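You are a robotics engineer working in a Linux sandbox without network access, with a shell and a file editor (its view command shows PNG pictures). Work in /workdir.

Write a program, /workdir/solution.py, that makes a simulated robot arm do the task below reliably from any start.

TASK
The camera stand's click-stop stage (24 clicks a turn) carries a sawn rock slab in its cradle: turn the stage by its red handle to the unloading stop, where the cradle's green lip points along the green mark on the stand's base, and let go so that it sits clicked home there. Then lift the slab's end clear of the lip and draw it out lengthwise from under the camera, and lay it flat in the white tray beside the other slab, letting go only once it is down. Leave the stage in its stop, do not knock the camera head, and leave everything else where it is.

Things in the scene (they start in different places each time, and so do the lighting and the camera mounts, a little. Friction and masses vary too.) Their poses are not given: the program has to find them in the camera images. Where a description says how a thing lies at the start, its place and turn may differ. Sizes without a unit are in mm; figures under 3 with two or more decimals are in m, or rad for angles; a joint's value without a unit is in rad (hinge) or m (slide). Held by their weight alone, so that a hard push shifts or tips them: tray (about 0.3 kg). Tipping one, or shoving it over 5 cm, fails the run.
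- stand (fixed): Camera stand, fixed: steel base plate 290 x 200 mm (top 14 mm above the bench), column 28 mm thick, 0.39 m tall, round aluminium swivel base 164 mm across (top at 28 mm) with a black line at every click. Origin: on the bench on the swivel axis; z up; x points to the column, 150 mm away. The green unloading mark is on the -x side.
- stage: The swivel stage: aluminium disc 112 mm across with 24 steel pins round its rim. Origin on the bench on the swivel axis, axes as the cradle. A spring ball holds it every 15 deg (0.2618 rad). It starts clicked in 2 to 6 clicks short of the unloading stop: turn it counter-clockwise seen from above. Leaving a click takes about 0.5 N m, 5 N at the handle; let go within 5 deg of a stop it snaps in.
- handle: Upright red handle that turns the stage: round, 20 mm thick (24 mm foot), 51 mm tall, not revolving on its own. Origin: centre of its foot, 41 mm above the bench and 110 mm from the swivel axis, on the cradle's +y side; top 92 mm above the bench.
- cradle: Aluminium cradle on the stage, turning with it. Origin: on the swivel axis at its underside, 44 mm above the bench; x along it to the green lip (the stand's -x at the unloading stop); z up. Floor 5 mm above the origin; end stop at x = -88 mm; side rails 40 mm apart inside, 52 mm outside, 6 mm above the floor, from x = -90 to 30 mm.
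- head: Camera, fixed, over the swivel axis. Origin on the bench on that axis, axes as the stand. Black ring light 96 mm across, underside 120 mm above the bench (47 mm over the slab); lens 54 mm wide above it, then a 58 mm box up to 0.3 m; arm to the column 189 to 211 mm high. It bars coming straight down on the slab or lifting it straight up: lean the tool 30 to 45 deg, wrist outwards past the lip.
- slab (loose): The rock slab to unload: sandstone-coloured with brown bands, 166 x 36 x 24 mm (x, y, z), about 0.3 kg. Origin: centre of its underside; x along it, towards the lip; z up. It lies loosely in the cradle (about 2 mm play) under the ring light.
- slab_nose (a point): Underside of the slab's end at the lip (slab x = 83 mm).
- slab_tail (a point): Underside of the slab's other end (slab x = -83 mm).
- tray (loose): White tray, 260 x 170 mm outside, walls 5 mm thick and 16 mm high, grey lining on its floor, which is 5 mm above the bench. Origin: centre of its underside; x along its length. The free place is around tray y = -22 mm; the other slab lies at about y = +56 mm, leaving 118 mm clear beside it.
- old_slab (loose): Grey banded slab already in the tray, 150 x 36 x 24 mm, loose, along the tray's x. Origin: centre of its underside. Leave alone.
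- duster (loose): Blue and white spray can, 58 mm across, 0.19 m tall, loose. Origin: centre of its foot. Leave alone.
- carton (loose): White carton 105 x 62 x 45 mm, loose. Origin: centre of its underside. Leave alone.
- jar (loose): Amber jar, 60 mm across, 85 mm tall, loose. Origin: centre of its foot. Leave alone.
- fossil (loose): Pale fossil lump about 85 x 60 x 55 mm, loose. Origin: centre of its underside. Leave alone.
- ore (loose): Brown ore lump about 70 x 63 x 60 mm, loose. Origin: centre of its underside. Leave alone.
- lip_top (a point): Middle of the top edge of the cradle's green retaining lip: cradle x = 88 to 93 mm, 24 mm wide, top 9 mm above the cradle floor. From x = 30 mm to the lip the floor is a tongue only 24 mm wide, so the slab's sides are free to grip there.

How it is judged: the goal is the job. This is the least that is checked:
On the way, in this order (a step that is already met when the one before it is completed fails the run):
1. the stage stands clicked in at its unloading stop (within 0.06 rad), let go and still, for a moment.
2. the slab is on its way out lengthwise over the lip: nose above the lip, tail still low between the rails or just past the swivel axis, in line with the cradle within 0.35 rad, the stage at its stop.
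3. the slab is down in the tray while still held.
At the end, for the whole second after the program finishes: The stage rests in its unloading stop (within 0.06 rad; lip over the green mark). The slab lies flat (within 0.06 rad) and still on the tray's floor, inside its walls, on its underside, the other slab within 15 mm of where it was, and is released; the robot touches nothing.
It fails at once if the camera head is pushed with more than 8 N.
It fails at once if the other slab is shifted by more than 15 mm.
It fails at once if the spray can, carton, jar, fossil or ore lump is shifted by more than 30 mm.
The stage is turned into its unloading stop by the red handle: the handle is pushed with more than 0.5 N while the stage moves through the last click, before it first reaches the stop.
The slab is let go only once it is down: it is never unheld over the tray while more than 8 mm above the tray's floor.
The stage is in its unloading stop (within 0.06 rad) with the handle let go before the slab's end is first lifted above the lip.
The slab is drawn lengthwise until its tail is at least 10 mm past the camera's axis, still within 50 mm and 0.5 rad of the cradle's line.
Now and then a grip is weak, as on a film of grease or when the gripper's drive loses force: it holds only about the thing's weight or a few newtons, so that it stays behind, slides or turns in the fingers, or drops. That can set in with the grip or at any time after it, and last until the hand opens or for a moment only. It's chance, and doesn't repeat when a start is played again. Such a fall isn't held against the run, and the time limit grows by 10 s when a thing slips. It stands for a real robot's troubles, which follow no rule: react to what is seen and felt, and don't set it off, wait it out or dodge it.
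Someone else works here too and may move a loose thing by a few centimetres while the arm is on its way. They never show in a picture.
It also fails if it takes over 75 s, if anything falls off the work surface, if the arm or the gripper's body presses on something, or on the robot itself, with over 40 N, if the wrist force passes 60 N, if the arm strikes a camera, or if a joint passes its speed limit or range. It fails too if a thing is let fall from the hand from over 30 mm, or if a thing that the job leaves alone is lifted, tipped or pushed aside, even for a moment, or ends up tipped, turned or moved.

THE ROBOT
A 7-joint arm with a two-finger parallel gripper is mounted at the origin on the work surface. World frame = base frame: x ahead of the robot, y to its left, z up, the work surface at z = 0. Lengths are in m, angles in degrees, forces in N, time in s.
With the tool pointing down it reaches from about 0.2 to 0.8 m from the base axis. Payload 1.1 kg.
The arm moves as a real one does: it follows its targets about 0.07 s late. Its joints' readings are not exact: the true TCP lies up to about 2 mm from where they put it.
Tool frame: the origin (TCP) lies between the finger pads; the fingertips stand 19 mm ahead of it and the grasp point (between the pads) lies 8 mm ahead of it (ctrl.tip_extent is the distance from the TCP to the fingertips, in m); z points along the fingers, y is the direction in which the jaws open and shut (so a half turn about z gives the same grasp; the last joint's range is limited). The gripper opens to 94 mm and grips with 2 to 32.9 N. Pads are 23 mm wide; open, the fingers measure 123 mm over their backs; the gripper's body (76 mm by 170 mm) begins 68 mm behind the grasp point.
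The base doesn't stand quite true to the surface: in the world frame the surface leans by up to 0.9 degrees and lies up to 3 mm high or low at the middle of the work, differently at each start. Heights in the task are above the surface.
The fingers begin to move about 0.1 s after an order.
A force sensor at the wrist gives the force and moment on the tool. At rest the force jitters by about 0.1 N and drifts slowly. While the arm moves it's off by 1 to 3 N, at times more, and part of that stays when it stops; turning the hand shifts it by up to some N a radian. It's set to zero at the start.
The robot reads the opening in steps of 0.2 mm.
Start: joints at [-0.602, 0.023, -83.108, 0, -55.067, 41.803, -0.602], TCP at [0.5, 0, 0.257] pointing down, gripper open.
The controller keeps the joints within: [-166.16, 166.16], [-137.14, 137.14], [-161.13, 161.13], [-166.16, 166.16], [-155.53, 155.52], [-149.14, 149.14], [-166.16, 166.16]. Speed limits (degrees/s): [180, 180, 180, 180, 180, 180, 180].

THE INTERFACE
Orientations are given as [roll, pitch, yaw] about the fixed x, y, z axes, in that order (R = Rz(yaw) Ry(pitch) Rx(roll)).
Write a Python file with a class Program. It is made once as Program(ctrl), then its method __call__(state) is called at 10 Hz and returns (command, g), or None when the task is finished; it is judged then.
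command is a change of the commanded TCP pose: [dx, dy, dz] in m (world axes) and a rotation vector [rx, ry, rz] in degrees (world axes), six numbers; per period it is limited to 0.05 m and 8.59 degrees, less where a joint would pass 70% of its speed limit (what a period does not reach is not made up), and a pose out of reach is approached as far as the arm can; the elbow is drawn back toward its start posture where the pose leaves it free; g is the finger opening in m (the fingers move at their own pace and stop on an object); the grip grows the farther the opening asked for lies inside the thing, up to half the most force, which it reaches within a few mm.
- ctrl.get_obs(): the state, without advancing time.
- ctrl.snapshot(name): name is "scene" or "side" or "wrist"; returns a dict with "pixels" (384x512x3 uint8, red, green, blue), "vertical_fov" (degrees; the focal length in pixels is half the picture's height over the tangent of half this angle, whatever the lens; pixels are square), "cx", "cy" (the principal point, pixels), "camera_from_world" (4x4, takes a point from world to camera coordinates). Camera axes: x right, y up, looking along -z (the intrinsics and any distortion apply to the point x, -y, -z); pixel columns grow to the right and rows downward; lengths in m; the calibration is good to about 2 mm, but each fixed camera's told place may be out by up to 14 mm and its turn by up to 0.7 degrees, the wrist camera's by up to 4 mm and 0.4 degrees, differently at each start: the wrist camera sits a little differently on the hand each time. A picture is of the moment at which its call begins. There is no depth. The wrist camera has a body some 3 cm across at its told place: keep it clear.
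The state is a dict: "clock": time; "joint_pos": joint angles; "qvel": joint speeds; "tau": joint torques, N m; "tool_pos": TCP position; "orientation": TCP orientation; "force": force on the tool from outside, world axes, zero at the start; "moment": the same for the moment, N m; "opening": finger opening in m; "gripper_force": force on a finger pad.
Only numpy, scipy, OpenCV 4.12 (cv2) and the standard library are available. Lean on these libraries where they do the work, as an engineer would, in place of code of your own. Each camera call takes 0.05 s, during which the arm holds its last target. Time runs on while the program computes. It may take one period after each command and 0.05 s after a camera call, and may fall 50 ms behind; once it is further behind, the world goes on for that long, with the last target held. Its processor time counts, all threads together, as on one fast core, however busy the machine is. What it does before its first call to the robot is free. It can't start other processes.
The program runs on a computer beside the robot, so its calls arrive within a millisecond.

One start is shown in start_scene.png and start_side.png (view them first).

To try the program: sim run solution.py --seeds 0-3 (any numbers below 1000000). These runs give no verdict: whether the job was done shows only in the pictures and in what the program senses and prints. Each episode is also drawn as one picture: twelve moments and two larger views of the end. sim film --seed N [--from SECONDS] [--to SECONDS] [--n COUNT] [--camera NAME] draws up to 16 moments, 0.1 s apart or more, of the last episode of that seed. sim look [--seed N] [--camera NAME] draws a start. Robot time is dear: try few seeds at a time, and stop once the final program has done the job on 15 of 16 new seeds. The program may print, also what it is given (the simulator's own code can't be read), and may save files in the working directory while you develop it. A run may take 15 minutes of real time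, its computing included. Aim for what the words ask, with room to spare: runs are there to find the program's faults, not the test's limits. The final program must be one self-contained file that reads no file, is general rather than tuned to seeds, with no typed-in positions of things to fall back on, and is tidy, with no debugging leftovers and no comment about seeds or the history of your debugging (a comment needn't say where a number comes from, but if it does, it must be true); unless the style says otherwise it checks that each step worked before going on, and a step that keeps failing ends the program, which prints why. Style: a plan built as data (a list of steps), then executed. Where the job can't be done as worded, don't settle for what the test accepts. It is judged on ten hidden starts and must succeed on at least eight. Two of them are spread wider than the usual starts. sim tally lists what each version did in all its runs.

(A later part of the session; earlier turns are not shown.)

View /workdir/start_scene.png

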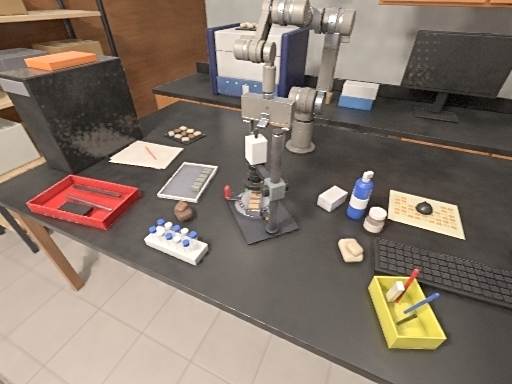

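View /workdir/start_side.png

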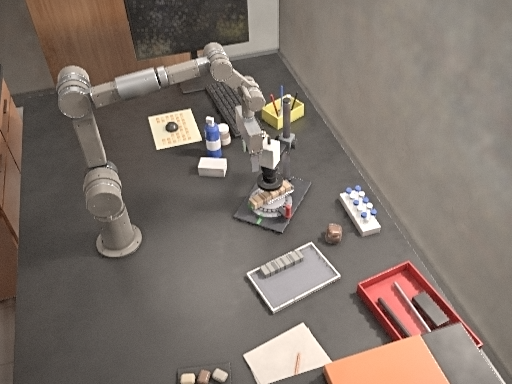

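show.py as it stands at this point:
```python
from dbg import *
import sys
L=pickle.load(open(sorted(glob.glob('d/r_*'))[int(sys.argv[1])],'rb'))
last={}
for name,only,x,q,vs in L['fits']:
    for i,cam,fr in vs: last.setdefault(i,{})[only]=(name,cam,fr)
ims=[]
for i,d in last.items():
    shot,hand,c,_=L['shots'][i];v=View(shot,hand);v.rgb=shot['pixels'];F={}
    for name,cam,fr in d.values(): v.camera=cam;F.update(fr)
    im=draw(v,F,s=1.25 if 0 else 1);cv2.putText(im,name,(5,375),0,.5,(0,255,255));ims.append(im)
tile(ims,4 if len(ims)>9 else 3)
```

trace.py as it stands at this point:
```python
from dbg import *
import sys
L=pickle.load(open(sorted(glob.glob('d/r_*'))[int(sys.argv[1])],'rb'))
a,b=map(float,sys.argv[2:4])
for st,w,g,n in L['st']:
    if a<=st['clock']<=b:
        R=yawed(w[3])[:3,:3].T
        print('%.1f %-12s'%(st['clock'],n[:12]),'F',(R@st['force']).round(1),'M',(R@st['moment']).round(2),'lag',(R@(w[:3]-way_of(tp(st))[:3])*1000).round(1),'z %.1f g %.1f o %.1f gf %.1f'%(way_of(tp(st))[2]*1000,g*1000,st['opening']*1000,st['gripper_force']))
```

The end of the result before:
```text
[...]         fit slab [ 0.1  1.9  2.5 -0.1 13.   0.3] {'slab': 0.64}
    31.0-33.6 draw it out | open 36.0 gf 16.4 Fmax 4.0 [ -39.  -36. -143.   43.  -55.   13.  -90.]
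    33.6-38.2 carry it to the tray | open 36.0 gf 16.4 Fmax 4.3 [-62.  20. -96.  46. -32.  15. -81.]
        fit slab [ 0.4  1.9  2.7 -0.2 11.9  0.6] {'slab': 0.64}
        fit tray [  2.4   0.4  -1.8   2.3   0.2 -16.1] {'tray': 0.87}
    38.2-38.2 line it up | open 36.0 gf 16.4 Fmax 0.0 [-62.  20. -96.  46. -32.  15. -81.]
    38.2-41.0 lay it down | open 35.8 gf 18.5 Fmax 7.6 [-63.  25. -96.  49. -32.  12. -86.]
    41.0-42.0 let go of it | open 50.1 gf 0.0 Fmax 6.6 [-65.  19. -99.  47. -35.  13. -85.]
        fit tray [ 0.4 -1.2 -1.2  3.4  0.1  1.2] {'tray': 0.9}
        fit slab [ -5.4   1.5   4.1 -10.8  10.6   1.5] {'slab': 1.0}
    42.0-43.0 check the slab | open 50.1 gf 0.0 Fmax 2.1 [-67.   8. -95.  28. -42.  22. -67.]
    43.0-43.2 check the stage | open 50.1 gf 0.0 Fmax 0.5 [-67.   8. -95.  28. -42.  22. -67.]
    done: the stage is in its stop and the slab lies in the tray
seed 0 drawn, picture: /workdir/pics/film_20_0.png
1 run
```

```bash
cd /workdir; python3 show.py -1; python3 trace.py -1 9.5 15; python3 trace.py -1 20.5 26;python3 trace.py -1 29.5 42
```

View /workdir/m1.png

View /workdir/pics/film_20_0.png

```text
9.5 grip the han F [ 1.   0.2 -0.4] M [-0.03 -0.01  0.  ] lag [-0.2  1.8  1.7] z 76.4 g 55.0 o 55.0 gf 0.0
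9.6 grip the han F [1.4 2.8 0.1] M [ 0.1  -0.02  0.02] lag [ 0.8 -0.1  3.4] z 74.5 g 55.0 o 55.0 gf 0.0
9.7 grip the han F [ 1.3  0.7 -0.8] M [ 0.04 -0.    0.01] lag [3.  1.1 3.5] z 74.3 g 55.0 o 55.0 gf 0.0
9.8 grip the han F [ 1.2  1.5 -0. ] M [ 0.04 -0.02  0.01] lag [3.6 1.6 3.1] z 74.6 g 55.0 o 55.0 gf 0.0
9.9 grip the han F [ 1.2  1.  -0.2] M [ 0.04 -0.03  0.01] lag [2.9 1.4 2.9] z 74.7 g 55.0 o 55.0 gf 0.0
10.0 grip the han F [ 0.8  0.5 -1.1] M [ 0.04 -0.03  0.01] lag [1.6 1.3 2.9] z 74.7 g 55.0 o 55.0 gf 0.0
10.1 grip the han F [ 0.7  1.1 -0.5] M [ 0.04 -0.03  0.01] lag [0.7 1.3 2.7] z 74.8 g 55.0 o 55.0 gf 0.0
10.2 grip the han F [ 1.2  0.6 -0.1] M [ 0.06 -0.04  0.01] lag [0.1 0.9 1.8] z 75.8 g 55.0 o 55.0 gf 0.0
10.3 grip the han F [ 1.4  1.3 -0. ] M [ 0.05 -0.04  0.01] lag [-0.1  0.7  1. ] z 76.6 g 28.0 o 55.0 gf 0.0
10.4 grip the han F [1.3 1.3 0. ] M [ 0.05 -0.03  0.02] lag [-0.1  0.3  0.4] z 77.2 g 28.0 o 55.0 gf 0.0
10.5 grip the han F [ 1.3  1.  -0.1] M [ 0.05 -0.03  0.01] lag [-0.  -0.2 -0.2] z 77.8 g 28.0 o 42.4 gf 0.0
10.6 grip the han F [ 1.3  1.  -0.1] M [ 0.04 -0.03  0.  ] lag [-0.1 -0.2 -0.3] z 77.9 g 26.0 o 30.1 gf 0.0
10.7 grip the han F [ 1.4  1.  -0.2] M [ 0.04 -0.03  0.01] lag [-0.1 -0.2 -0.4] z 78.0 g 24.5 o 28.3 gf 0.0
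10.8 grip the han F [ 1.3  1.  -0.1] M [ 0.04 -0.03  0.01] lag [-0.  -0.2 -0.4] z 78.0 g 23.0 o 26.3 gf 0.0
10.9 grip the han F [ 1.2  1.  -0.2] M [ 0.05 -0.03  0.01] lag [-0.1 -0.2 -0.4] z 78.0 g 21.5 o 24.7 gf 0.0
11.0 grip the han F [ 1.2  1.  -0.1] M [ 0.04 -0.02  0.01] lag [-0.1 -0.2 -0.4] z 78.0 g 20.0 o 23.2 gf 0.0
11.1 grip the han F [ 1.3  1.1 -0.2] M [ 0.05 -0.03  0.  ] lag [-0.1 -0.2 -0.4] z 78.0 g 18.5 o 21.8 gf 0.0
11.2 grip the han F [ 1.2  1.4 -0.1] M [ 0.1  -0.04  0.  ] lag [-0.1 -0.3 -0.4] z 78.0 g 17.0 o 20.2 gf 0.1
11.3 grip the han F [ 1.5  2.8 -0.9] M [ 0.37 -0.06 -0.  ] lag [-0.1 -0.2 -0.4] z 78.0 g 17.0 o 18.8 gf 12.8
11.4 grip the han F [ 1.5  2.8 -0.7] M [ 0.34 -0.05 -0.02] lag [-0.1 -0.1 -0.4] z 78.0 g 17.0 o 18.8 gf 16.5
11.5 grip the han F [ 1.5  2.3 -2.7] M [ 0.25 -0.07 -0.01] lag [-0.1 -0.  -0.5] z 78.0 g 17.0 o 18.8 gf 16.5
11.6 grip the han F [ 1.4  2.1 -3.4] M [ 0.23 -0.06 -0.01] lag [-0.1 -0.  -0.5] z 78.1 g 17.0 o 18.8 gf 16.5
11.7 turn the sta F [ 1.4  2.1 -3.4] M [ 0.22 -0.06 -0.01] lag [-0.1  1.2 -0.5] z 78.0 g 17.0 o 18.8 gf 16.5
11.8 turn the sta F [ 1.6  1.1 -9.2] M [ 0.09 -0.07 -0.07] lag [-0.1  3.5 -0.5] z 78.1 g 17.0 o 18.8 gf 16.6
11.9 turn the sta F [  1.9   1.  -11.9] M [-0.02 -0.09 -0.24] lag [ 0.   6.9 -0.6] z 78.1 g 17.0 o 18.8 gf 16.6
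12.0 turn the sta F [ 1.9 -5.4 -7.8] M [-0.92 -0.06 -0.19] lag [ 0.6 11.  -0.5] z 78.1 g 17.0 o 18.8 gf 16.6
12.1 turn the sta F [ 0.6 -4.1 -7.3] M [-0.75  0.12 -0.22] lag [ 0.9 13.  -0.5] z 78.0 g 17.0 o 18.8 gf 16.6
12.2 turn the sta F [ 1.5 -2.8 -8.3] M [-0.43 -0.09 -0.19] lag [ 0.8 12.9 -0.5] z 78.0 g 17.0 o 18.8 gf 16.6
12.3 turn the sta F [ 1.2 -2.  -9.6] M [-0.27 -0.18 -0.06] lag [ 0.7 11.9 -0.5] z 78.0 g 17.0 o 18.8 gf 16.6
12.4 turn the sta F [ -1.5  -0.6 -10.8] M [0.02 0.28 0.01] lag [ 0.5 11.2 -0.4] z 78.0 g 17.0 o 18.8 gf 16.6
12.5 turn the sta F [ -2.8   1.  -11.4] M [0.18 0.45 0.09] lag [ 0.4 10.7 -0.4] z 78.0 g 17.0 o 18.8 gf 16.6
12.6 turn the sta F [-3.4 -2.3 -8.1] M [-0.34  0.72  0.04] lag [ 0.4 11.3 -0.4] z 78.0 g 17.0 o 18.8 gf 16.6
12.7 turn the sta F [-5.3 -5.8 -4. ] M [-0.86  1.02 -0.23] lag [ 0.7 14.4 -0.3] z 77.9 g 17.0 o 18.8 gf 16.6
12.8 turn the sta F [-7.9 -2.7 -6.7] M [-0.34  1.47 -0.19] lag [ 0.7 14.6 -0.3] z 77.9 g 17.0 o 18.8 gf 16.6
12.9 turn the sta F [-7.6 -1.1 -7.8] M [-0.09  1.58 -0.1 ] lag [ 0.5 14.  -0.3] z 77.9 g 17.0 o 18.8 gf 16.6
13.0 turn the sta F [-6.4  0.2 -8.3] M [ 0.08  1.44 -0.03] lag [ 0.4 13.4 -0.3] z 77.9 g 17.0 o 18.8 gf 16.5
13.1 turn the sta F [-7.2  1.  -8.2] M [0.25 1.35 0.03] lag [ 0.3 12.9 -0.3] z 78.0 g 17.0 o 18.8 gf 16.5
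13.2 turn the sta F [-6.1  1.9 -9.8] M [0.37 1.22 0.08] lag [ 0.2 12.5 -0.3] z 77.9 g 17.0 o 18.8 gf 16.5
13.3 turn the sta F [-1.1 -7.7 -5.1] M [-1.25  0.4  -0.17] lag [ 0.5 14.9 -0.3] z 77.9 g 17.0 o 18.8 gf 16.5
13.4 turn the sta F [-4.3 -3.4 -6. ] M [-0.62  0.69 -0.21] lag [ 0.5 15.6 -0.2] z 77.9 g 17.0 o 18.8 gf 16.6
13.5 turn the sta F [-4.3 -2.4 -8.2] M [-0.39  0.66 -0.11] lag [ 0.3 13.6 -0.3] z 77.9 g 17.0 o 18.8 gf 16.5
13.6 turn the sta F [-3.3 -1.9 -9. ] M [-0.23  0.61 -0.02] lag [-0.1 10.9 -0.3] z 78.0 g 17.0 o 18.8 gf 16.5
13.7 turn the sta F [-2.6 -1.5 -9.1] M [-0.22  0.43  0.14] lag [-0.4  7.6 -0.3] z 78.0 g 17.0 o 18.8 gf 16.5
13.8 turn the sta F [-1.6 -1.7 -9.1] M [-0.24  0.35  0.25] lag [-0.7  3.5 -0.3] z 78.0 g 17.0 o 18.8 gf 16.5
13.9 turn the sta F [-0.  -0.5 -9.6] M [-0.04  0.12  0.25] lag [-0.9  1.2 -0.4] z 78.1 g 17.0 o 18.8 gf 16.6
14.0 let go of th F [  0.8   0.5 -10.9] M [ 0.13 -0.09  0.26] lag [-1.   0.2 -0.4] z 78.1 g 45.0 o 18.8 gf 16.6
14.1 let go of th F [  1.7   1.2 -11.2] M [ 0.18 -0.23  0.25] lag [-0.9 -0.2 -0.5] z 78.2 g 45.0 o 18.8 gf 16.6
14.2 let go of th F [0.7 0.6 0.3] M [ 0.02 -0.02  0.02] lag [-1.7 -1.8 -2.4] z 80.1 g 45.0 o 31.5 gf 0.0
14.3 let go of th F [ 0.6  0.2 -0.1] M [ 0.01 -0.    0.01] lag [-1.7 -2.1  0.9] z 80.3 g 60.0 o 43.2 gf 0.0
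14.4 let go of th F [ 0.9  0.2 -0.2] M [ 0.02 -0.03 -0.  ] lag [-1.6 -2.1  7.8] z 80.3 g 60.0 o 44.7 gf 0.0
14.5 let go of th F [ 0.8  0.4 -0.2] M [ 0.01 -0.02  0.01] lag [-0.8 -1.1 17. ] z 81.4 g 60.0 o 56.0 gf 0.0
14.6 let go of th F [ 1.1 -0.3 -0.9] M [-0.   -0.01  0.  ] lag [ 0.1  0.1 24. ] z 88.2 g 60.0 o 59.6 gf 0.0
14.7 let go of th F [ 1.6 -0.6 -0.1] M [ 0.   -0.02  0.01] lag [ 0.  -0.  21.4] z 101.3 g 60.0 o 60.0 gf 0.0
14.8 let go of th F [ 0.1 -0.3  0.5] M [ 0.02 -0.03  0.01] lag [-0.6 -0.8 13.3] z 116.3 g 60.0 o 60.0 gf 0.0
14.9 let go of th F [ 1.6 -0.1 -0.5] M [ 0.02 -0.04  0.01] lag [-0.7 -1.   6.4] z 126.6 g 60.0 o 60.0 gf 0.0
20.5 grip the sla F [-0.4  0.3  0.2] M [0.01 0.42 0.01] lag [ 1.  -1.2  0.9] z 68.0 g 60.0 o 60.0 gf 0.0
20.6 grip the sla F [-0.4  0.1 -0.2] M [0.   0.41 0.01] lag [-0.  -0.8  1.3] z 67.6 g 60.0 o 60.0 gf 0.0
20.7 grip the sla F [-0.7  0.6 -0.2] M [ 0.01  0.42 -0.  ] lag [-0.1 -0.4  1.2] z 67.7 g 44.0 o 60.0 gf 0.0
20.8 grip the sla F [-0.5  0.4  0.2] M [0.01 0.41 0.01] lag [-0.1 -0.   1.2] z 67.7 g 44.0 o 60.0 gf 0.0
20.9 grip the sla F [-0.9  0.4 -0. ] M [-0.    0.42  0.01] lag [-0.   0.3  1.2] z 67.7 g 44.0 o 48.5 gf 0.0
21.0 grip the sla F [-0.7  0.7  0.1] M [0.01 0.42 0.02] lag [-0.   0.1  1.2] z 67.7 g 42.0 o 44.5 gf 0.0
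21.1 grip the sla F [-0.6  0.7  0.2] M [0.01 0.41 0.02] lag [-0.   0.1  1.2] z 67.7 g 40.5 o 44.2 gf 0.0
21.2 grip the sla F [-0.6  0.6  0.2] M [0.01 0.42 0.  ] lag [-0.   0.2  1.2] z 67.7 g 39.0 o 42.2 gf 0.0
21.3 grip the sla F [-0.6  0.6  0.2] M [0.02 0.42 0.01] lag [-0.   0.2  1.2] z 67.7 g 37.5 o 40.8 gf 0.0
21.4 grip the sla F [-0.6  0.8  0.4] M [0.02 0.41 0.01] lag [-0.1  0.2  1.2] z 67.7 g 36.0 o 39.2 gf 0.0
21.5 grip the sla F [-0.8  1.   0.2] M [0.02 0.43 0.02] lag [-0.4 -0.1  0.8] z 68.1 g 34.5 o 37.6 gf 0.0
21.6 grip the sla F [-0.4  1.2 -0.8] M [0.05 0.52 0.03] lag [-0.6 -0.1  0.2] z 68.7 g 33.0 o 36.2 gf 0.4
21.7 grip the sla F [-0.6  0.8 -2.4] M [0.04 0.77 0.04] lag [-0.7  0.1 -0. ] z 68.9 g 0.0 o 36.0 gf 16.4
21.8 grip the sla F [-0.2  0.7 -2.5] M [0.04 0.83 0.05] lag [-0.7  0.3 -0.2] z 69.1 g 0.0 o 36.0 gf 16.4
21.9 grip the sla F [-0.3  0.8 -2.6] M [0.02 0.9  0.02] lag [-0.7  0.5 -0.4] z 69.3 g 0.0 o 36.0 gf 16.4
22.0 grip the sla F [-0.6  0.8 -2.9] M [0.02 0.94 0.02] lag [-0.8  0.7 -0.5] z 69.4 g 0.0 o 36.0 gf 16.4
22.1 pull it over F [-0.4  0.7 -3.1] M [0.02 0.96 0.02] lag [-0.6  0.8  0. ] z 69.5 g 0.0 o 36.0 gf 16.4
22.2 pull it over F [-0.6  0.8 -2.4] M [0.02 0.88 0.01] lag [-0.4  0.3  1.5] z 69.5 g 0.0 o 36.0 gf 16.4
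22.3 pull it over F [0.2 0.5 2. ] M [-0.18 -0.09 -0.12] lag [ 0.6 -1.1  4.2] z 68.8 g 0.0 o 36.0 gf 16.4
22.4 pull it over F [-0.2  0.7 -0.5] M [-0.05  0.17 -0.07] lag [ 2.  -1.1  7. ] z 68.8 g 0.0 o 35.8 gf 16.4
22.5 pull it over F [-1.1  0.5 -0.4] M [-0.06  0.25 -0.07] lag [ 1.8 -1.2  7.6] z 70.6 g 0.0 o 35.8 gf 16.4
22.6 pull it over F [-1.3  0.4 -1.3] M [-0.04  0.47 -0.08] lag [ 0.1 -1.2  6.6] z 73.4 g 0.0 o 35.8 gf 16.4
22.7 pull it over F [-0.3  0.6 -0.8] M [ 0.01  0.36 -0.01] lag [-2.1 -1.6  5.7] z 75.5 g 0.0 o 35.8 gf 16.4
22.8 pull it over F [ 0.5  0.8 -2. ] M [0.05 0.52 0.03] lag [-4.5 -1.5  4.7] z 77.1 g 0.0 o 35.8 gf 16.4
22.9 pull it over F [-0.9  1.1 -3.3] M [-0.03  0.94 -0.01] lag [-6.5 -2.   3.7] z 78.5 g 0.0 o 35.8 gf 16.4
23.0 pull it over F [-1.3 -0.1 -3. ] M [-0.08  0.9  -0.12] lag [-9.5 -2.3  0.7] z 81.9 g 0.0 o 35.8 gf 16.4
23.1 pull it over F [-0.3  0.8 -2.3] M [-0.   0.8 -0. ] lag [-10.9  -0.9  -2.2] z 85.3 g 0.0 o 35.8 gf 16.4
23.2 pull it over F [-1.1  1.  -2.6] M [0.03 0.86 0.01] lag [-9.6 -0.4 -1.3] z 84.8 g 0.0 o 35.8 gf 16.4
23.3 pull it over F [-0.2  0.6 -3. ] M [0.01 0.88 0.02] lag [-8.4 -0.5  0.1] z 83.9 g 0.0 o 35.8 gf 16.4
23.4 pull it over F [-0.6  1.2 -3. ] M [0.02 0.87 0.01] lag [-7.8 -0.3  0.6] z 83.7 g 0.0 o 35.8 gf 16.4
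23.5 pull it over F [ 0.1  0.6 -3.2] M [0.01 0.86 0.01] lag [-7.5 -0.1  0.8] z 83.9 g 0.0 o 35.8 gf 16.4
23.6 pull it over F [-0.9  0.9 -3.5] M [0.   0.88 0.  ] lag [-7.3 -0.1  0.9] z 84.1 g 0.0 o 35.8 gf 16.4
23.7 pull it over F [-0.6  0.8 -3. ] M [0.01 0.87 0.  ] lag [-7.3 -0.1  0.9] z 84.4 g 0.0 o 35.8 gf 16.4
23.8 pull it over F [-0.1  0.3 -2.9] M [0.02 0.88 0.02] lag [-7.2 -0.1  1. ] z 84.5 g 0.0 o 35.8 gf 16.4
23.9 pull it over F [ 0.2  0.1 -3.1] M [0.02 0.86 0.03] lag [-6.1 -0.1  0.9] z 84.8 g 0.0 o 35.8 gf 16.4
24.0 pull it over F [-0.7  1.1 -3.5] M [0.01 0.87 0.01] lag [-4.2 -0.1  0.8] z 85.0 g 0.0 o 35.8 gf 16.4
24.1 pull it over F [-0.4  0.5 -3. ] M [0.01 0.87 0.01] lag [-2.4  0.   0.7] z 85.2 g 0.0 o 35.8 gf 16.4
24.2 pull it over F [-0.1 -0.1 -2.9] M [0.01 0.87 0.  ] lag [-0.6  0.1  0.6] z 85.3 g 0.0 o 35.8 gf 16.4
24.3 pull it over F [-0.8  0.1 -2.9] M [0.01 0.88 0.01] lag [0.1 0.  0.6] z 85.3 g 0.0 o 35.8 gf 16.4
24.4 pull it over F [-0.6  0.2 -2.9] M [0.   0.87 0.  ] lag [ 0.1 -0.   0.2] z 85.3 g 0.0 o 35.8 gf 16.4
24.5 pull it over F [-0.6  0.3 -2.6] M [0.01 0.85 0.  ] lag [-0.  -0.  -0.6] z 85.3 g 0.0 o 35.8 gf 16.4
24.6 pull it over F [-0.3  1.1 -2.8] M [0.03 0.87 0.02] lag [ 0.8 -0.3 -0.5] z 83.9 g 0.0 o 35.8 gf 16.4
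24.7 pull it over F [-1.6  0.8 -3. ] M [0.03 0.89 0.01] lag [ 1.2 -1.  -0.7] z 82.5 g 0.0 o 35.8 gf 16.4
24.8 pull it over F [-0.2  0.7 -3.2] M [0.05 0.89 0.04] lag [ 0.5 -1.7 -1.2] z 81.8 g 0.0 o 35.8 gf 16.4
24.9 pull it over F [-0.5  0.9 -3.4] M [0.01 0.88 0.01] lag [ 0.2 -0.9 -1.1] z 80.8 g 0.0 o 35.8 gf 16.4
25.0 pull it over F [-0.8  0.3 -3.4] M [0.02 0.9  0.01] lag [ 0.1 -0.3 -0.8] z 80.1 g 0.0 o 35.8 gf 16.4
25.1 pull it over F [-0.9  0.4 -3.1] M [0.02 0.9  0.02] lag [-0.  -0.1 -0.5] z 79.8 g 0.0 o 35.8 gf 16.4
25.2 pull it over F [-0.8  0.3 -3.1] M [0.02 0.91 0.02] lag [-0.1  0.1 -0.4] z 79.8 g 0.0 o 35.8 gf 16.4
25.3 let it rest  F [-0.9  0.5 -3. ] M [ 0.    0.87 -0.01] lag [-0.1  0.1 -0.4] z 79.8 g 50.0 o 35.8 gf 16.4
25.4 let it rest  F [-0.6  0.6 -3.4] M [0.01 0.89 0.02] lag [-0.  -0.2  0.2] z 79.2 g 50.0 o 35.8 gf 16.4
25.5 let it rest  F [-0.6  0.5  0.2] M [0.03 0.38 0.02] lag [-0.6 -0.4 -0.1] z 79.4 g 50.0 o 46.5 gf 0.0
25.6 let it rest  F [-0.7  0.5  0.3] M [-0.01  0.38 -0.  ] lag [-2.3 -0.4  2.3] z 79.2 g 50.0 o 49.5 gf 0.0
25.7 let it rest  F [-0.7  1.   0.8] M [0.02 0.38 0.02] lag [-5.6  0.2  6.6] z 79.1 g 50.0 o 49.9 gf 0.0
25.8 let it rest  F [-0.6  0.3  0.2] M [0.01 0.39 0.01] lag [-9.2  0.  11.2] z 81.0 g 50.0 o 49.9 gf 0.0
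25.9 let it rest  F [-0.4  0.2  0.1] M [0.   0.38 0.02] lag [-11.8  -0.6  14.6] z 86.2 g 50.0 o 50.1 gf 0.0
29.6 grip the sla F [-0.9  0.9 -0.1] M [0.02 0.35 0.  ] lag [-0.2  0.1  0.8] z 75.2 g 44.0 o 60.0 gf 0.0
29.7 grip the sla F [-0.7  0.5 -0.4] M [0.02 0.37 0.01] lag [-0.2  0.3  1. ] z 75.0 g 44.0 o 60.0 gf 0.0
29.8 grip the sla F [-0.5  1.1 -0.2] M [0.02 0.35 0.  ] lag [-0.1  0.2  1.2] z 74.8 g 44.0 o 48.5 gf 0.0
29.9 grip the sla F [-0.5  0.8 -0.2] M [0.03 0.35 0.02] lag [ 0.1 -0.1  1.5] z 74.6 g 42.0 o 44.5 gf 0.0
30.0 grip the sla F [-0.4  1.  -0.2] M [0.02 0.34 0.01] lag [ 0.2 -0.2  1.7] z 74.4 g 40.5 o 44.2 gf 0.0
30.1 grip the sla F [-0.6  0.6  0. ] M [0.01 0.36 0.01] lag [ 0.3 -0.3  1.8] z 74.2 g 39.0 o 42.2 gf 0.0
30.2 grip the sla F [-0.6  0.7  0.2] M [0.01 0.35 0.  ] lag [ 0.3 -0.3  2. ] z 74.1 g 37.5 o 40.8 gf 0.0
30.3 grip the sla F [-0.5  0.8 -0.1] M [0.01 0.36 0.02] lag [ 0.4 -0.3  2.1] z 74.0 g 36.0 o 39.2 gf 0.0
30.4 grip the sla F [-0.2  0.5 -0.2] M [0.03 0.35 0.01] lag [ 0.1 -0.5  1.5] z 74.6 g 34.5 o 37.6 gf 0.0
30.5 grip the sla F [-0.3  0.8 -0.2] M [0.05 0.38 0.04] lag [-0.1 -0.8  1.1] z 75.0 g 33.0 o 36.2 gf 0.1
30.6 grip the sla F [ 0.2  0.5 -1.3] M [0.02 0.42 0.02] lag [-0.1 -0.8  1.1] z 75.0 g 0.0 o 36.0 gf 16.4
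30.7 grip the sla F [-0.2  0.5 -1.6] M [0.02 0.49 0.03] lag [-0.  -0.8  1.1] z 75.0 g 0.0 o 36.0 gf 16.4
30.8 grip the sla F [-0.1  0.7 -2. ] M [0.02 0.54 0.02] lag [ 0.  -0.7  1.1] z 75.0 g 0.0 o 36.0 gf 16.4
30.9 grip the sla F [-0.4  0.6 -2.2] M [0.02 0.61 0.02] lag [ 0.  -0.7  1. ] z 75.0 g 0.0 o 36.0 gf 16.4
31.0 draw it out  F [-0.4  0.5 -2.5] M [0.01 0.66 0.01] lag [-0.  -0.4  2.2] z 75.0 g 0.0 o 36.0 gf 16.4
31.1 draw it out  F [-0.5  0.3 -2.9] M [0.   0.7  0.02] lag [-2.  -0.6  3.1] z 75.3 g 0.0 o 36.0 gf 16.4
31.2 draw it out  F [-0.3  0.8 -2.3] M [0.02 0.56 0.02] lag [-4.  -1.   4.4] z 75.3 g 0.0 o 36.0 gf 16.4
31.3 draw it out  F [-0.2  1.  -3.9] M [-0.01  0.71 -0.01] lag [-6.2 -0.6  4.8] z 76.3 g 0.0 o 36.0 gf 16.4
31.4 draw it out  F [-1.   0.9 -3.2] M [0.02 0.71 0.01] lag [-9.8 -2.4  2.6] z 78.8 g 0.0 o 36.0 gf 16.4
31.5 draw it out  F [-0.7  0.9 -1.8] M [0.01 0.61 0.01] lag [-12.7  -1.7  -1.2] z 83.0 g 0.0 o 36.0 gf 16.4
31.6 draw it out  F [-1.4  0.4 -3. ] M [-0.01  0.72 -0.  ] lag [-10.8  -0.3  -0.6] z 82.6 g 0.0 o 36.0 gf 16.4
31.7 draw it out  F [-0.6  1.5 -3.3] M [0.02 0.71 0.02] lag [-9.4 -0.4  0.9] z 81.6 g 0.0 o 36.0 gf 16.4
31.8 draw it out  F [ 0.1  0.8 -3.3] M [0.01 0.7  0.01] lag [-9.3 -0.3  1. ] z 81.7 g 0.0 o 36.0 gf 16.4
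31.9 draw it out  F [-0.8  0.7 -3.2] M [ 0.01  0.7  -0.  ] lag [-9.1 -0.   1.1] z 82.0 g 0.0 o 36.0 gf 16.4
32.0 draw it out  F [-0.4  0.7 -3.1] M [0.02 0.7  0.02] lag [-9.1 -0.   1.1] z 82.2 g 0.0 o 36.0 gf 16.4
32.1 draw it out  F [-0.5  0.9 -3.4] M [0.02 0.72 0.01] lag [-9.1 -0.   1.1] z 82.5 g 0.0 o 36.0 gf 16.4
32.2 draw it out  F [-0.6  0.6 -2.9] M [0.02 0.73 0.02] lag [-9.1 -0.   1.1] z 82.9 g 0.0 o 36.0 gf 16.4
32.3 draw it out  F [-0.2  0.3 -3.7] M [0.03 0.73 0.02] lag [-9.2 -0.1  1. ] z 83.1 g 0.0 o 36.0 gf 16.4
32.4 draw it out  F [-0.4  0.7 -2.7] M [0.02 0.74 0.01] lag [-9.2 -0.1  0.9] z 83.4 g 0.0 o 36.0 gf 16.4
32.5 draw it out  F [ 0.2  1.4 -2.6] M [0.03 0.77 0.02] lag [-9.2 -0.1  0.8] z 83.5 g 0.0 o 36.0 gf 16.4
32.6 draw it out  F [-1.3  0.1 -2.6] M [0.01 0.76 0.01] lag [-9.2 -0.1  0.8] z 83.7 g 0.0 o 36.0 gf 16.4
32.7 draw it out  F [-0.1  1.  -2.2] M [0.02 0.76 0.01] lag [-7.8 -0.1  0.8] z 83.8 g 0.0 o 36.0 gf 16.4
32.8 draw it out  F [-1.3  0.5 -2. ] M [ 0.02  0.8  -0.  ] lag [-5.3  0.1  0.8] z 83.8 g 0.0 o 36.0 gf 16.4
32.9 draw it out  F [-0.9  0.1 -3.2] M [0.01 0.8  0.01] lag [-2.9  0.3  0.7] z 83.9 g 0.0 o 36.0 gf 16.4
33.0 draw it out  F [-1.1  0.6 -2.9] M [0.02 0.8  0.  ] lag [-0.6  0.3  0.7] z 84.0 g 0.0 o 36.0 gf 16.4
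33.1 draw it out  F [-0.5  0.8 -2.7] M [0.01 0.79 0.01] lag [0.3 0.2 0.6] z 84.0 g 0.0 o 36.0 gf 16.4
33.2 draw it out  F [-0.1  0.5 -2.6] M [0.02 0.79 0.02] lag [ 0.2 -0.8  0.6] z 84.0 g 0.0 o 36.0 gf 16.4
33.3 draw it out  F [-0.3  0.7 -2.8] M [0.01 0.78 0.02] lag [ 0.2 -0.9  0.7] z 84.0 g 0.0 o 36.0 gf 16.4
33.4 draw it out  F [-0.4  0.8 -2.7] M [0.01 0.77 0.01] lag [ 0.1 -0.9  0.7] z 83.9 g 0.0 o 36.0 gf 16.4
33.5 draw it out  F [-0.3  0.8 -2.6] M [0.01 0.76 0.  ] lag [ 0.1 -1.   0.8] z 83.9 g 0.0 o 36.0 gf 16.4
33.6 carry it to  F [-0.4  0.4 -3. ] M [0.02 0.78 0.01] lag [-1.8 -5.5  1.5] z 83.2 g 0.0 o 36.0 gf 16.4
33.7 carry it to  F [-0.4  0.6 -3.7] M [0.04 0.78 0.04] lag [ -5.  -12.9   2.4] z 82.3 g 0.0 o 36.0 gf 16.4
33.8 carry it to  F [ 0.4  0.6 -2.5] M [0.07 0.77 0.08] lag [ -8.2 -20.3   1.9] z 82.9 g 0.0 o 36.0 gf 16.4
33.9 carry it to  F [ 0.2  0.2 -2.3] M [0.02 0.77 0.04] lag [-11.1 -26.1   1.4] z 83.5 g 0.0 o 36.0 gf 16.4
34.0 carry it to  F [ 0.  -0.1 -1.2] M [0.02 0.76 0.04] lag [-11.9 -27.8   1.1] z 83.8 g 0.0 o 36.0 gf 16.4
34.1 carry it to  F [-0.5 -0.5 -2.8] M [-0.    0.78  0.01] lag [-11.5 -27.5   1.2] z 83.8 g 0.0 o 36.0 gf 16.4
34.2 carry it to  F [-0.9  0.1 -3.3] M [-0.    0.78  0.01] lag [-11.  -27.4   1.3] z 83.7 g 0.0 o 36.0 gf 16.4
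34.3 carry it to  F [-0.2  0.4 -3.6] M [-0.01  0.77  0.  ] lag [-10.6 -27.5   1.4] z 83.8 g 0.0 o 36.0 gf 16.4
34.4 carry it to  F [-1.3  0.8 -3.4] M [-0.    0.79  0.01] lag [-10.3 -27.5   1.4] z 83.8 g 0.0 o 36.0 gf 16.4
34.5 carry it to  F [-0.8  2.5 -2.1] M [0.01 0.78 0.02] lag [ -9.9 -27.6   1.4] z 83.9 g 0.0 o 36.0 gf 16.4
34.6 carry it to  F [-0.7  1.2 -2.7] M [0.   0.77 0.03] lag [ -9.6 -27.6   1.4] z 83.9 g 0.0 o 36.0 gf 16.4
34.7 carry it to  F [-0.3  0.4 -1.8] M [-0.01  0.78  0.02] lag [ -9.2 -27.7   1.5] z 84.0 g 0.0 o 36.0 gf 16.4
34.8 carry it to  F [-0.5  1.8 -2.8] M [0.   0.79 0.01] lag [ -8.9 -27.8   1.5] z 84.0 g 0.0 o 36.0 gf 16.4
34.9 carry it to  F [-0.9  0.6 -3.5] M [0.02 0.78 0.02] lag [ -8.5 -27.8   1.5] z 84.0 g 0.0 o 36.0 gf 16.4
35.0 carry it to  F [ 0.1  0.4 -3.9] M [0.01 0.77 0.01] lag [ -8.2 -27.9   1.4] z 84.1 g 0.0 o 36.0 gf 16.4
35.1 carry it to  F [-0.2 -2.2 -2.8] M [0.01 0.78 0.01] lag [ -8.  -28.    0.9] z 84.0 g 0.0 o 36.0 gf 16.4
35.2 carry it to  F [-0.7 -0.1 -1.8] M [0.   0.77 0.02] lag [ -7.9 -28.    0.1] z 83.8 g 0.0 o 36.0 gf 16.4
35.3 carry it to  F [ 0.1  0.2 -1.1] M [0.01 0.77 0.02] lag [ -7.9 -27.9  -0.7] z 83.3 g 0.0 o 36.0 gf 16.4
35.4 carry it to  F [-1.8  0.  -3.2] M [0.03 0.79 0.02] lag [ -8.1 -27.8  -1.3] z 82.3 g 0.0 o 36.0 gf 16.4
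35.5 carry it to  F [-0.9 -0.3 -2.3] M [0.03 0.78 0.01] lag [ -8.5 -27.6  -1.7] z 81.2 g 0.0 o 36.0 gf 16.4
35.6 carry it to  F [ 0.1  0.2 -3.5] M [0.03 0.77 0.02] lag [ -8.9 -27.5  -2. ] z 79.9 g 0.0 o 36.0 gf 16.4
35.7 carry it to  F [-0.8  1.  -3.8] M [0.02 0.78 0.01] lag [ -9.5 -27.2  -2.4] z 78.7 g 0.0 o 36.0 gf 16.4
35.8 carry it to  F [ 0.3  1.9 -3.6] M [0.02 0.78 0.01] lag [ -9.9 -27.1  -2.7] z 77.4 g 0.0 o 36.0 gf 16.4
35.9 carry it to  F [-0.2  1.2 -2.4] M [0.02 0.78 0.01] lag [ -9.7 -27.1  -2.5] z 75.7 g 0.0 o 36.0 gf 16.4
36.0 carry it to  F [ 0.1  1.  -2.3] M [0.01 0.78 0.01] lag [ -9.7 -27.2  -2.4] z 74.1 g 0.0 o 36.0 gf 16.4
36.1 carry it to  F [-1.8  1.5 -3. ] M [0.02 0.77 0.03] lag [ -9.6 -27.2  -2.4] z 72.5 g 0.0 o 36.0 gf 16.4
36.2 carry it to  F [-1.8  0.7 -3.9] M [0.01 0.79 0.01] lag [ -9.6 -27.2  -2.3] z 70.9 g 0.0 o 36.0 gf 16.4
36.3 carry it to  F [-1.7 -0.4 -2.9] M [0.02 0.8  0.01] lag [ -9.6 -27.3  -2.2] z 69.2 g 0.0 o 36.0 gf 16.4
36.4 carry it to  F [-1.4  0.7 -3.4] M [0.03 0.79 0.01] lag [ -9.5 -27.3  -2.2] z 67.6 g 0.0 o 36.0 gf 16.4
36.5 carry it to  F [ 0.4 -0.9 -2.7] M [-0.    0.78  0.02] lag [ -7.9 -23.5  -1.8] z 66.0 g 0.0 o 36.0 gf 16.4
36.6 carry it to  F [-0.7 -0.9 -4. ] M [-0.08  0.8  -0.05] lag [ -5.1 -16.1  -0.6] z 64.0 g 0.0 o 36.0 gf 16.4
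36.7 carry it to  F [-0.8  0.4 -3.4] M [-0.07  0.8  -0.01] lag [ -2.1 -10.    0.9] z 62.1 g 0.0 o 36.0 gf 16.4
36.8 carry it to  F [-1.2 -1.3 -2.9] M [-0.15  0.82 -0.06] lag [ 0.6 -1.6  2.5] z 60.4 g 0.0 o 36.0 gf 16.4
36.9 carry it to  F [ 0.1 -0.1 -3.2] M [-0.13  0.77 -0.03] lag [1.3 3.  4.2] z 58.8 g 0.0 o 36.0 gf 16.4
37.0 carry it to  F [ 0.1 -1.  -3.4] M [-0.07  0.77  0.03] lag [2.6 3.3 4.1] z 58.9 g 0.0 o 36.0 gf 16.4
37.1 carry it to  F [-1.  -0.3 -2.7] M [-0.12  0.77 -0.01] lag [4.8 5.7 3.4] z 59.6 g 0.0 o 36.0 gf 16.4
37.2 carry it to  F [-1.  -0.5 -2.8] M [-0.11  0.78 -0.01] lag [5.4 7.3 3. ] z 59.9 g 0.0 o 36.0 gf 16.4
37.3 carry it to  F [ 0.3  0.6 -2.3] M [-0.07  0.77  0.01] lag [5.1 7.6 3. ] z 60.0 g 0.0 o 36.0 gf 16.4
37.4 carry it to  F [ 0.1 -0.  -3.5] M [-0.03  0.76  0.02] lag [4.8 7.2 2.8] z 60.2 g 0.0 o 36.0 gf 16.4
37.5 carry it to  F [ 0.2 -0.5 -3.4] M [-0.01  0.77  0.01] lag [4.4 6.8 2.5] z 60.5 g 0.0 o 36.0 gf 16.4
37.6 carry it to  F [-0.5 -0.3 -3.2] M [-0.01  0.78 -0.02] lag [3.8 6.4 2.1] z 60.8 g 0.0 o 36.0 gf 16.4
37.7 carry it to  F [-0.   0.3 -2.6] M [0.04 0.76 0.02] lag [2.6 4.3 1.8] z 61.2 g 0.0 o 36.0 gf 16.4
37.8 carry it to  F [-0.1  0.1 -2.7] M [0.01 0.75 0.01] lag [1.3 3.3 1.2] z 61.7 g 0.0 o 36.0 gf 16.4
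37.9 carry it to  F [ 0.   0.1 -2.5] M [0.03 0.77 0.02] lag [0.5 2.8 0.8] z 62.2 g 0.0 o 36.0 gf 16.4
38.0 carry it to  F [-0.3  0.3 -2.8] M [ 0.01  0.77 -0.  ] lag [0.  2.  0.5] z 62.5 g 0.0 o 36.0 gf 16.4
38.1 carry it to  F [-0.2  0.1 -3.1] M [0.01 0.77 0.02] lag [-0.2  0.8  0.4] z 62.6 g 0.0 o 36.0 gf 16.4
38.2 lay it down  F [ 0.3 -0.5 -2.8] M [-0.01  0.76 -0.01] lag [-0.1 -0.5 -0.8] z 62.5 g 0.0 o 36.0 gf 16.4
38.5 lay it down  F [ 0.5 -0.1 -2.9] M [0.   0.76 0.02] lag [ 0.3 -2.1 -3.2] z 62.4 g 0.0 o 36.0 gf 16.4
38.6 lay it down  F [ 0.2  0.1 -2.9] M [0.01 0.76 0.  ] lag [ 0.6 -3.2 -7.2] z 62.5 g 0.0 o 36.0 gf 16.4
38.7 lay it down  F [-0.1  0.  -2.7] M [0.   0.72 0.  ] lag [ 1.4 -4.5 -9.7] z 59.8 g 0.0 o 36.0 gf 16.4
38.8 lay it down  F [ 0.9  0.5 -2.8] M [0.02 0.76 0.05] lag [ 2.1 -6.4 -7.9] z 52.5 g 0.0 o 36.0 gf 16.4
38.9 lay it down  F [-0.3  0.4 -2.8] M [0.02 0.78 0.02] lag [ 1.5 -5.7 -6.5] z 45.4 g 0.0 o 36.0 gf 16.4
39.0 lay it down  F [ 0.5  0.8 -2.8] M [-0.    0.77  0.01] lag [ 0.2 -3.6 -5.8] z 40.3 g 0.0 o 36.0 gf 16.4
39.1 lay it down  F [-0.3  0.5 -3.1] M [0.02 0.78 0.01] lag [-0.5 -3.  -3.9] z 35.5 g 0.0 o 36.0 gf 16.4
39.2 lay it down  F [-0.3  0.6 -3.1] M [0.01 0.78 0.01] lag [-0.9 -2.9 -1.7] z 31.9 g 0.0 o 36.0 gf 16.4
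39.3 lay it down  F [-0.2  0.2 -3.5] M [0.02 0.78 0.02] lag [-1.1 -2.8  0.4] z 29.7 g 0.0 o 36.0 gf 16.4
39.4 lay it down  F [-0.2  0.4 -3.1] M [0.02 0.78 0.01] lag [-1.3 -2.6  1.2] z 28.9 g 0.0 o 36.0 gf 16.4
39.5 lay it down  F [-0.5  0.3 -2.5] M [ 0.    0.75 -0.  ] lag [-0.9 -1.2  0.9] z 29.3 g 0.0 o 36.0 gf 16.4
39.6 lay it down  F [ 0.2  0.3 -3.1] M [0.01 0.77 0.01] lag [-0.7  0.5 -0.2] z 30.0 g 0.0 o 36.0 gf 16.4
39.7 lay it down  F [-0.   0.3 -2.7] M [-0.    0.76 -0.  ] lag [-0.4  1.3 -1.1] z 30.1 g 0.0 o 36.0 gf 16.4
39.8 lay it down  F [-0.  -0.1 -2.6] M [0.02 0.73 0.01] lag [-0.1  0.8 -1.5] z 29.5 g 0.0 o 36.0 gf 16.4
39.9 lay it down  F [ 0.   0.5 -2.8] M [0.03 0.76 0.02] lag [-0.   0.4 -1.7] z 28.3 g 0.0 o 36.0 gf 16.4
40.0 lay it down  F [-0.2  0.5 -3. ] M [0.01 0.76 0.02] lag [ 0.   0.2 -1.8] z 26.9 g 0.0 o 36.0 gf 16.4
40.1 lay it down  F [-0.   0.5 -3.3] M [0.02 0.77 0.02] lag [ 0.   0.1 -1.7] z 25.4 g 0.0 o 36.0 gf 16.4
40.2 lay it down  F [-0.2  0.2 -3.1] M [0.02 0.77 0.03] lag [ 0.   0.1 -1.7] z 24.0 g 0.0 o 36.0 gf 16.4
40.3 lay it down  F [-0.1  0.2 -2.8] M [0.01 0.77 0.01] lag [-0.   0.  -1.8] z 22.7 g 0.0 o 36.0 gf 16.4
40.4 lay it down  F [ 0.2  0.3 -3. ] M [0.02 0.76 0.02] lag [-0.   0.1 -1.9] z 21.3 g 0.0 o 36.0 gf 16.4
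40.5 lay it down  F [ 0.2  0.7 -2.9] M [0.02 0.76 0.01] lag [-0.1  0.1 -1.9] z 19.9 g 0.0 o 36.0 gf 16.4
40.6 lay it down  F [-1.   0.6  0.9] M [0.11 0.63 0.06] lag [-0.2  0.1 -2.2] z 18.7 g 0.0 o 36.0 gf 17.4
40.7 lay it down  F [-3.4  1.6  6.6] M [0.32 0.41 0.15] lag [-0.5  0.1 -1. ] z 18.3 g 0.0 o 35.8 gf 19.0
40.8 lay it down  F [-3.3  1.7  5.1] M [0.29 0.53 0.16] lag [-0.8  0.3 -1. ] z 18.4 g 0.0 o 35.8 gf 18.5
40.9 lay it down  F [-3.2  1.5  5.1] M [0.26 0.51 0.15] lag [-0.8  0.3 -1. ] z 18.4 g 0.0 o 35.8 gf 18.5
41.0 let go of it F [-3.4  1.4  5.4] M [0.26 0.52 0.16] lag [-0.8  0.3 -1.1] z 18.4 g 50.0 o 35.8 gf 18.5
41.1 let go of it F [-3.4  1.3  5.5] M [0.25 0.5  0.16] lag [-0.8  0.3 -1. ] z 18.4 g 50.0 o 35.8 gf 18.5
41.2 let go of it F [ 0.3 -1.5  3.3] M [-0.16  0.03 -0.18] lag [-1.   1.4 -1.3] z 18.6 g 50.0 o 46.3 gf 1.5
41.3 let go of it F [-0.  -1.4  4.5] M [-0.15 -0.08 -0.18] lag [-2.9  1.6  1. ] z 18.4 g 50.0 o 49.5 gf 2.1
41.4 let go of it F [ 2.9 -1.4  3.8] M [-0.16 -0.51 -0.23] lag [-6.3  1.5  5.3] z 18.4 g 50.0 o 49.9 gf 1.9
41.5 let go of it F [ 1.3 -0.  -1.1] M [-0.    0.35  0.01] lag [-9.7  0.8 11.4] z 18.8 g 50.0 o 49.9 gf 0.0
41.6 let go of it F [ 0.2 -0.1  0.2] M [0.01 0.38 0.02] lag [-11.3  -0.1  16.5] z 22.3 g 50.0 o 50.1 gf 0.0
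41.7 let go of it F [ 0.  -0.4 -0.3] M [0.02 0.36 0.01] lag [-10.3  -0.3  14.7] z 30.5 g 50.0 o 50.1 gf 0.0
41.8 let go of it F [0.3 1.1 0.2] M [0.01 0.35 0.01] lag [-7.2  0.3  9.2] z 40.3 g 50.0 o 50.1 gf 0.0
41.9 let go of it F [-0.6 -0.5  0.5] M [0.01 0.36 0.  ] lag [-4.1  0.8  4.4] z 47.3 g 50.0 o 50.1 gf 0.0
42.0 check the sl F [ 0.  -0.5  0.2] M [0.   0.36 0.01] lag [-4.5  0.6  5.5] z 50.7 g 50.0 o 50.1 gf 0.0
```

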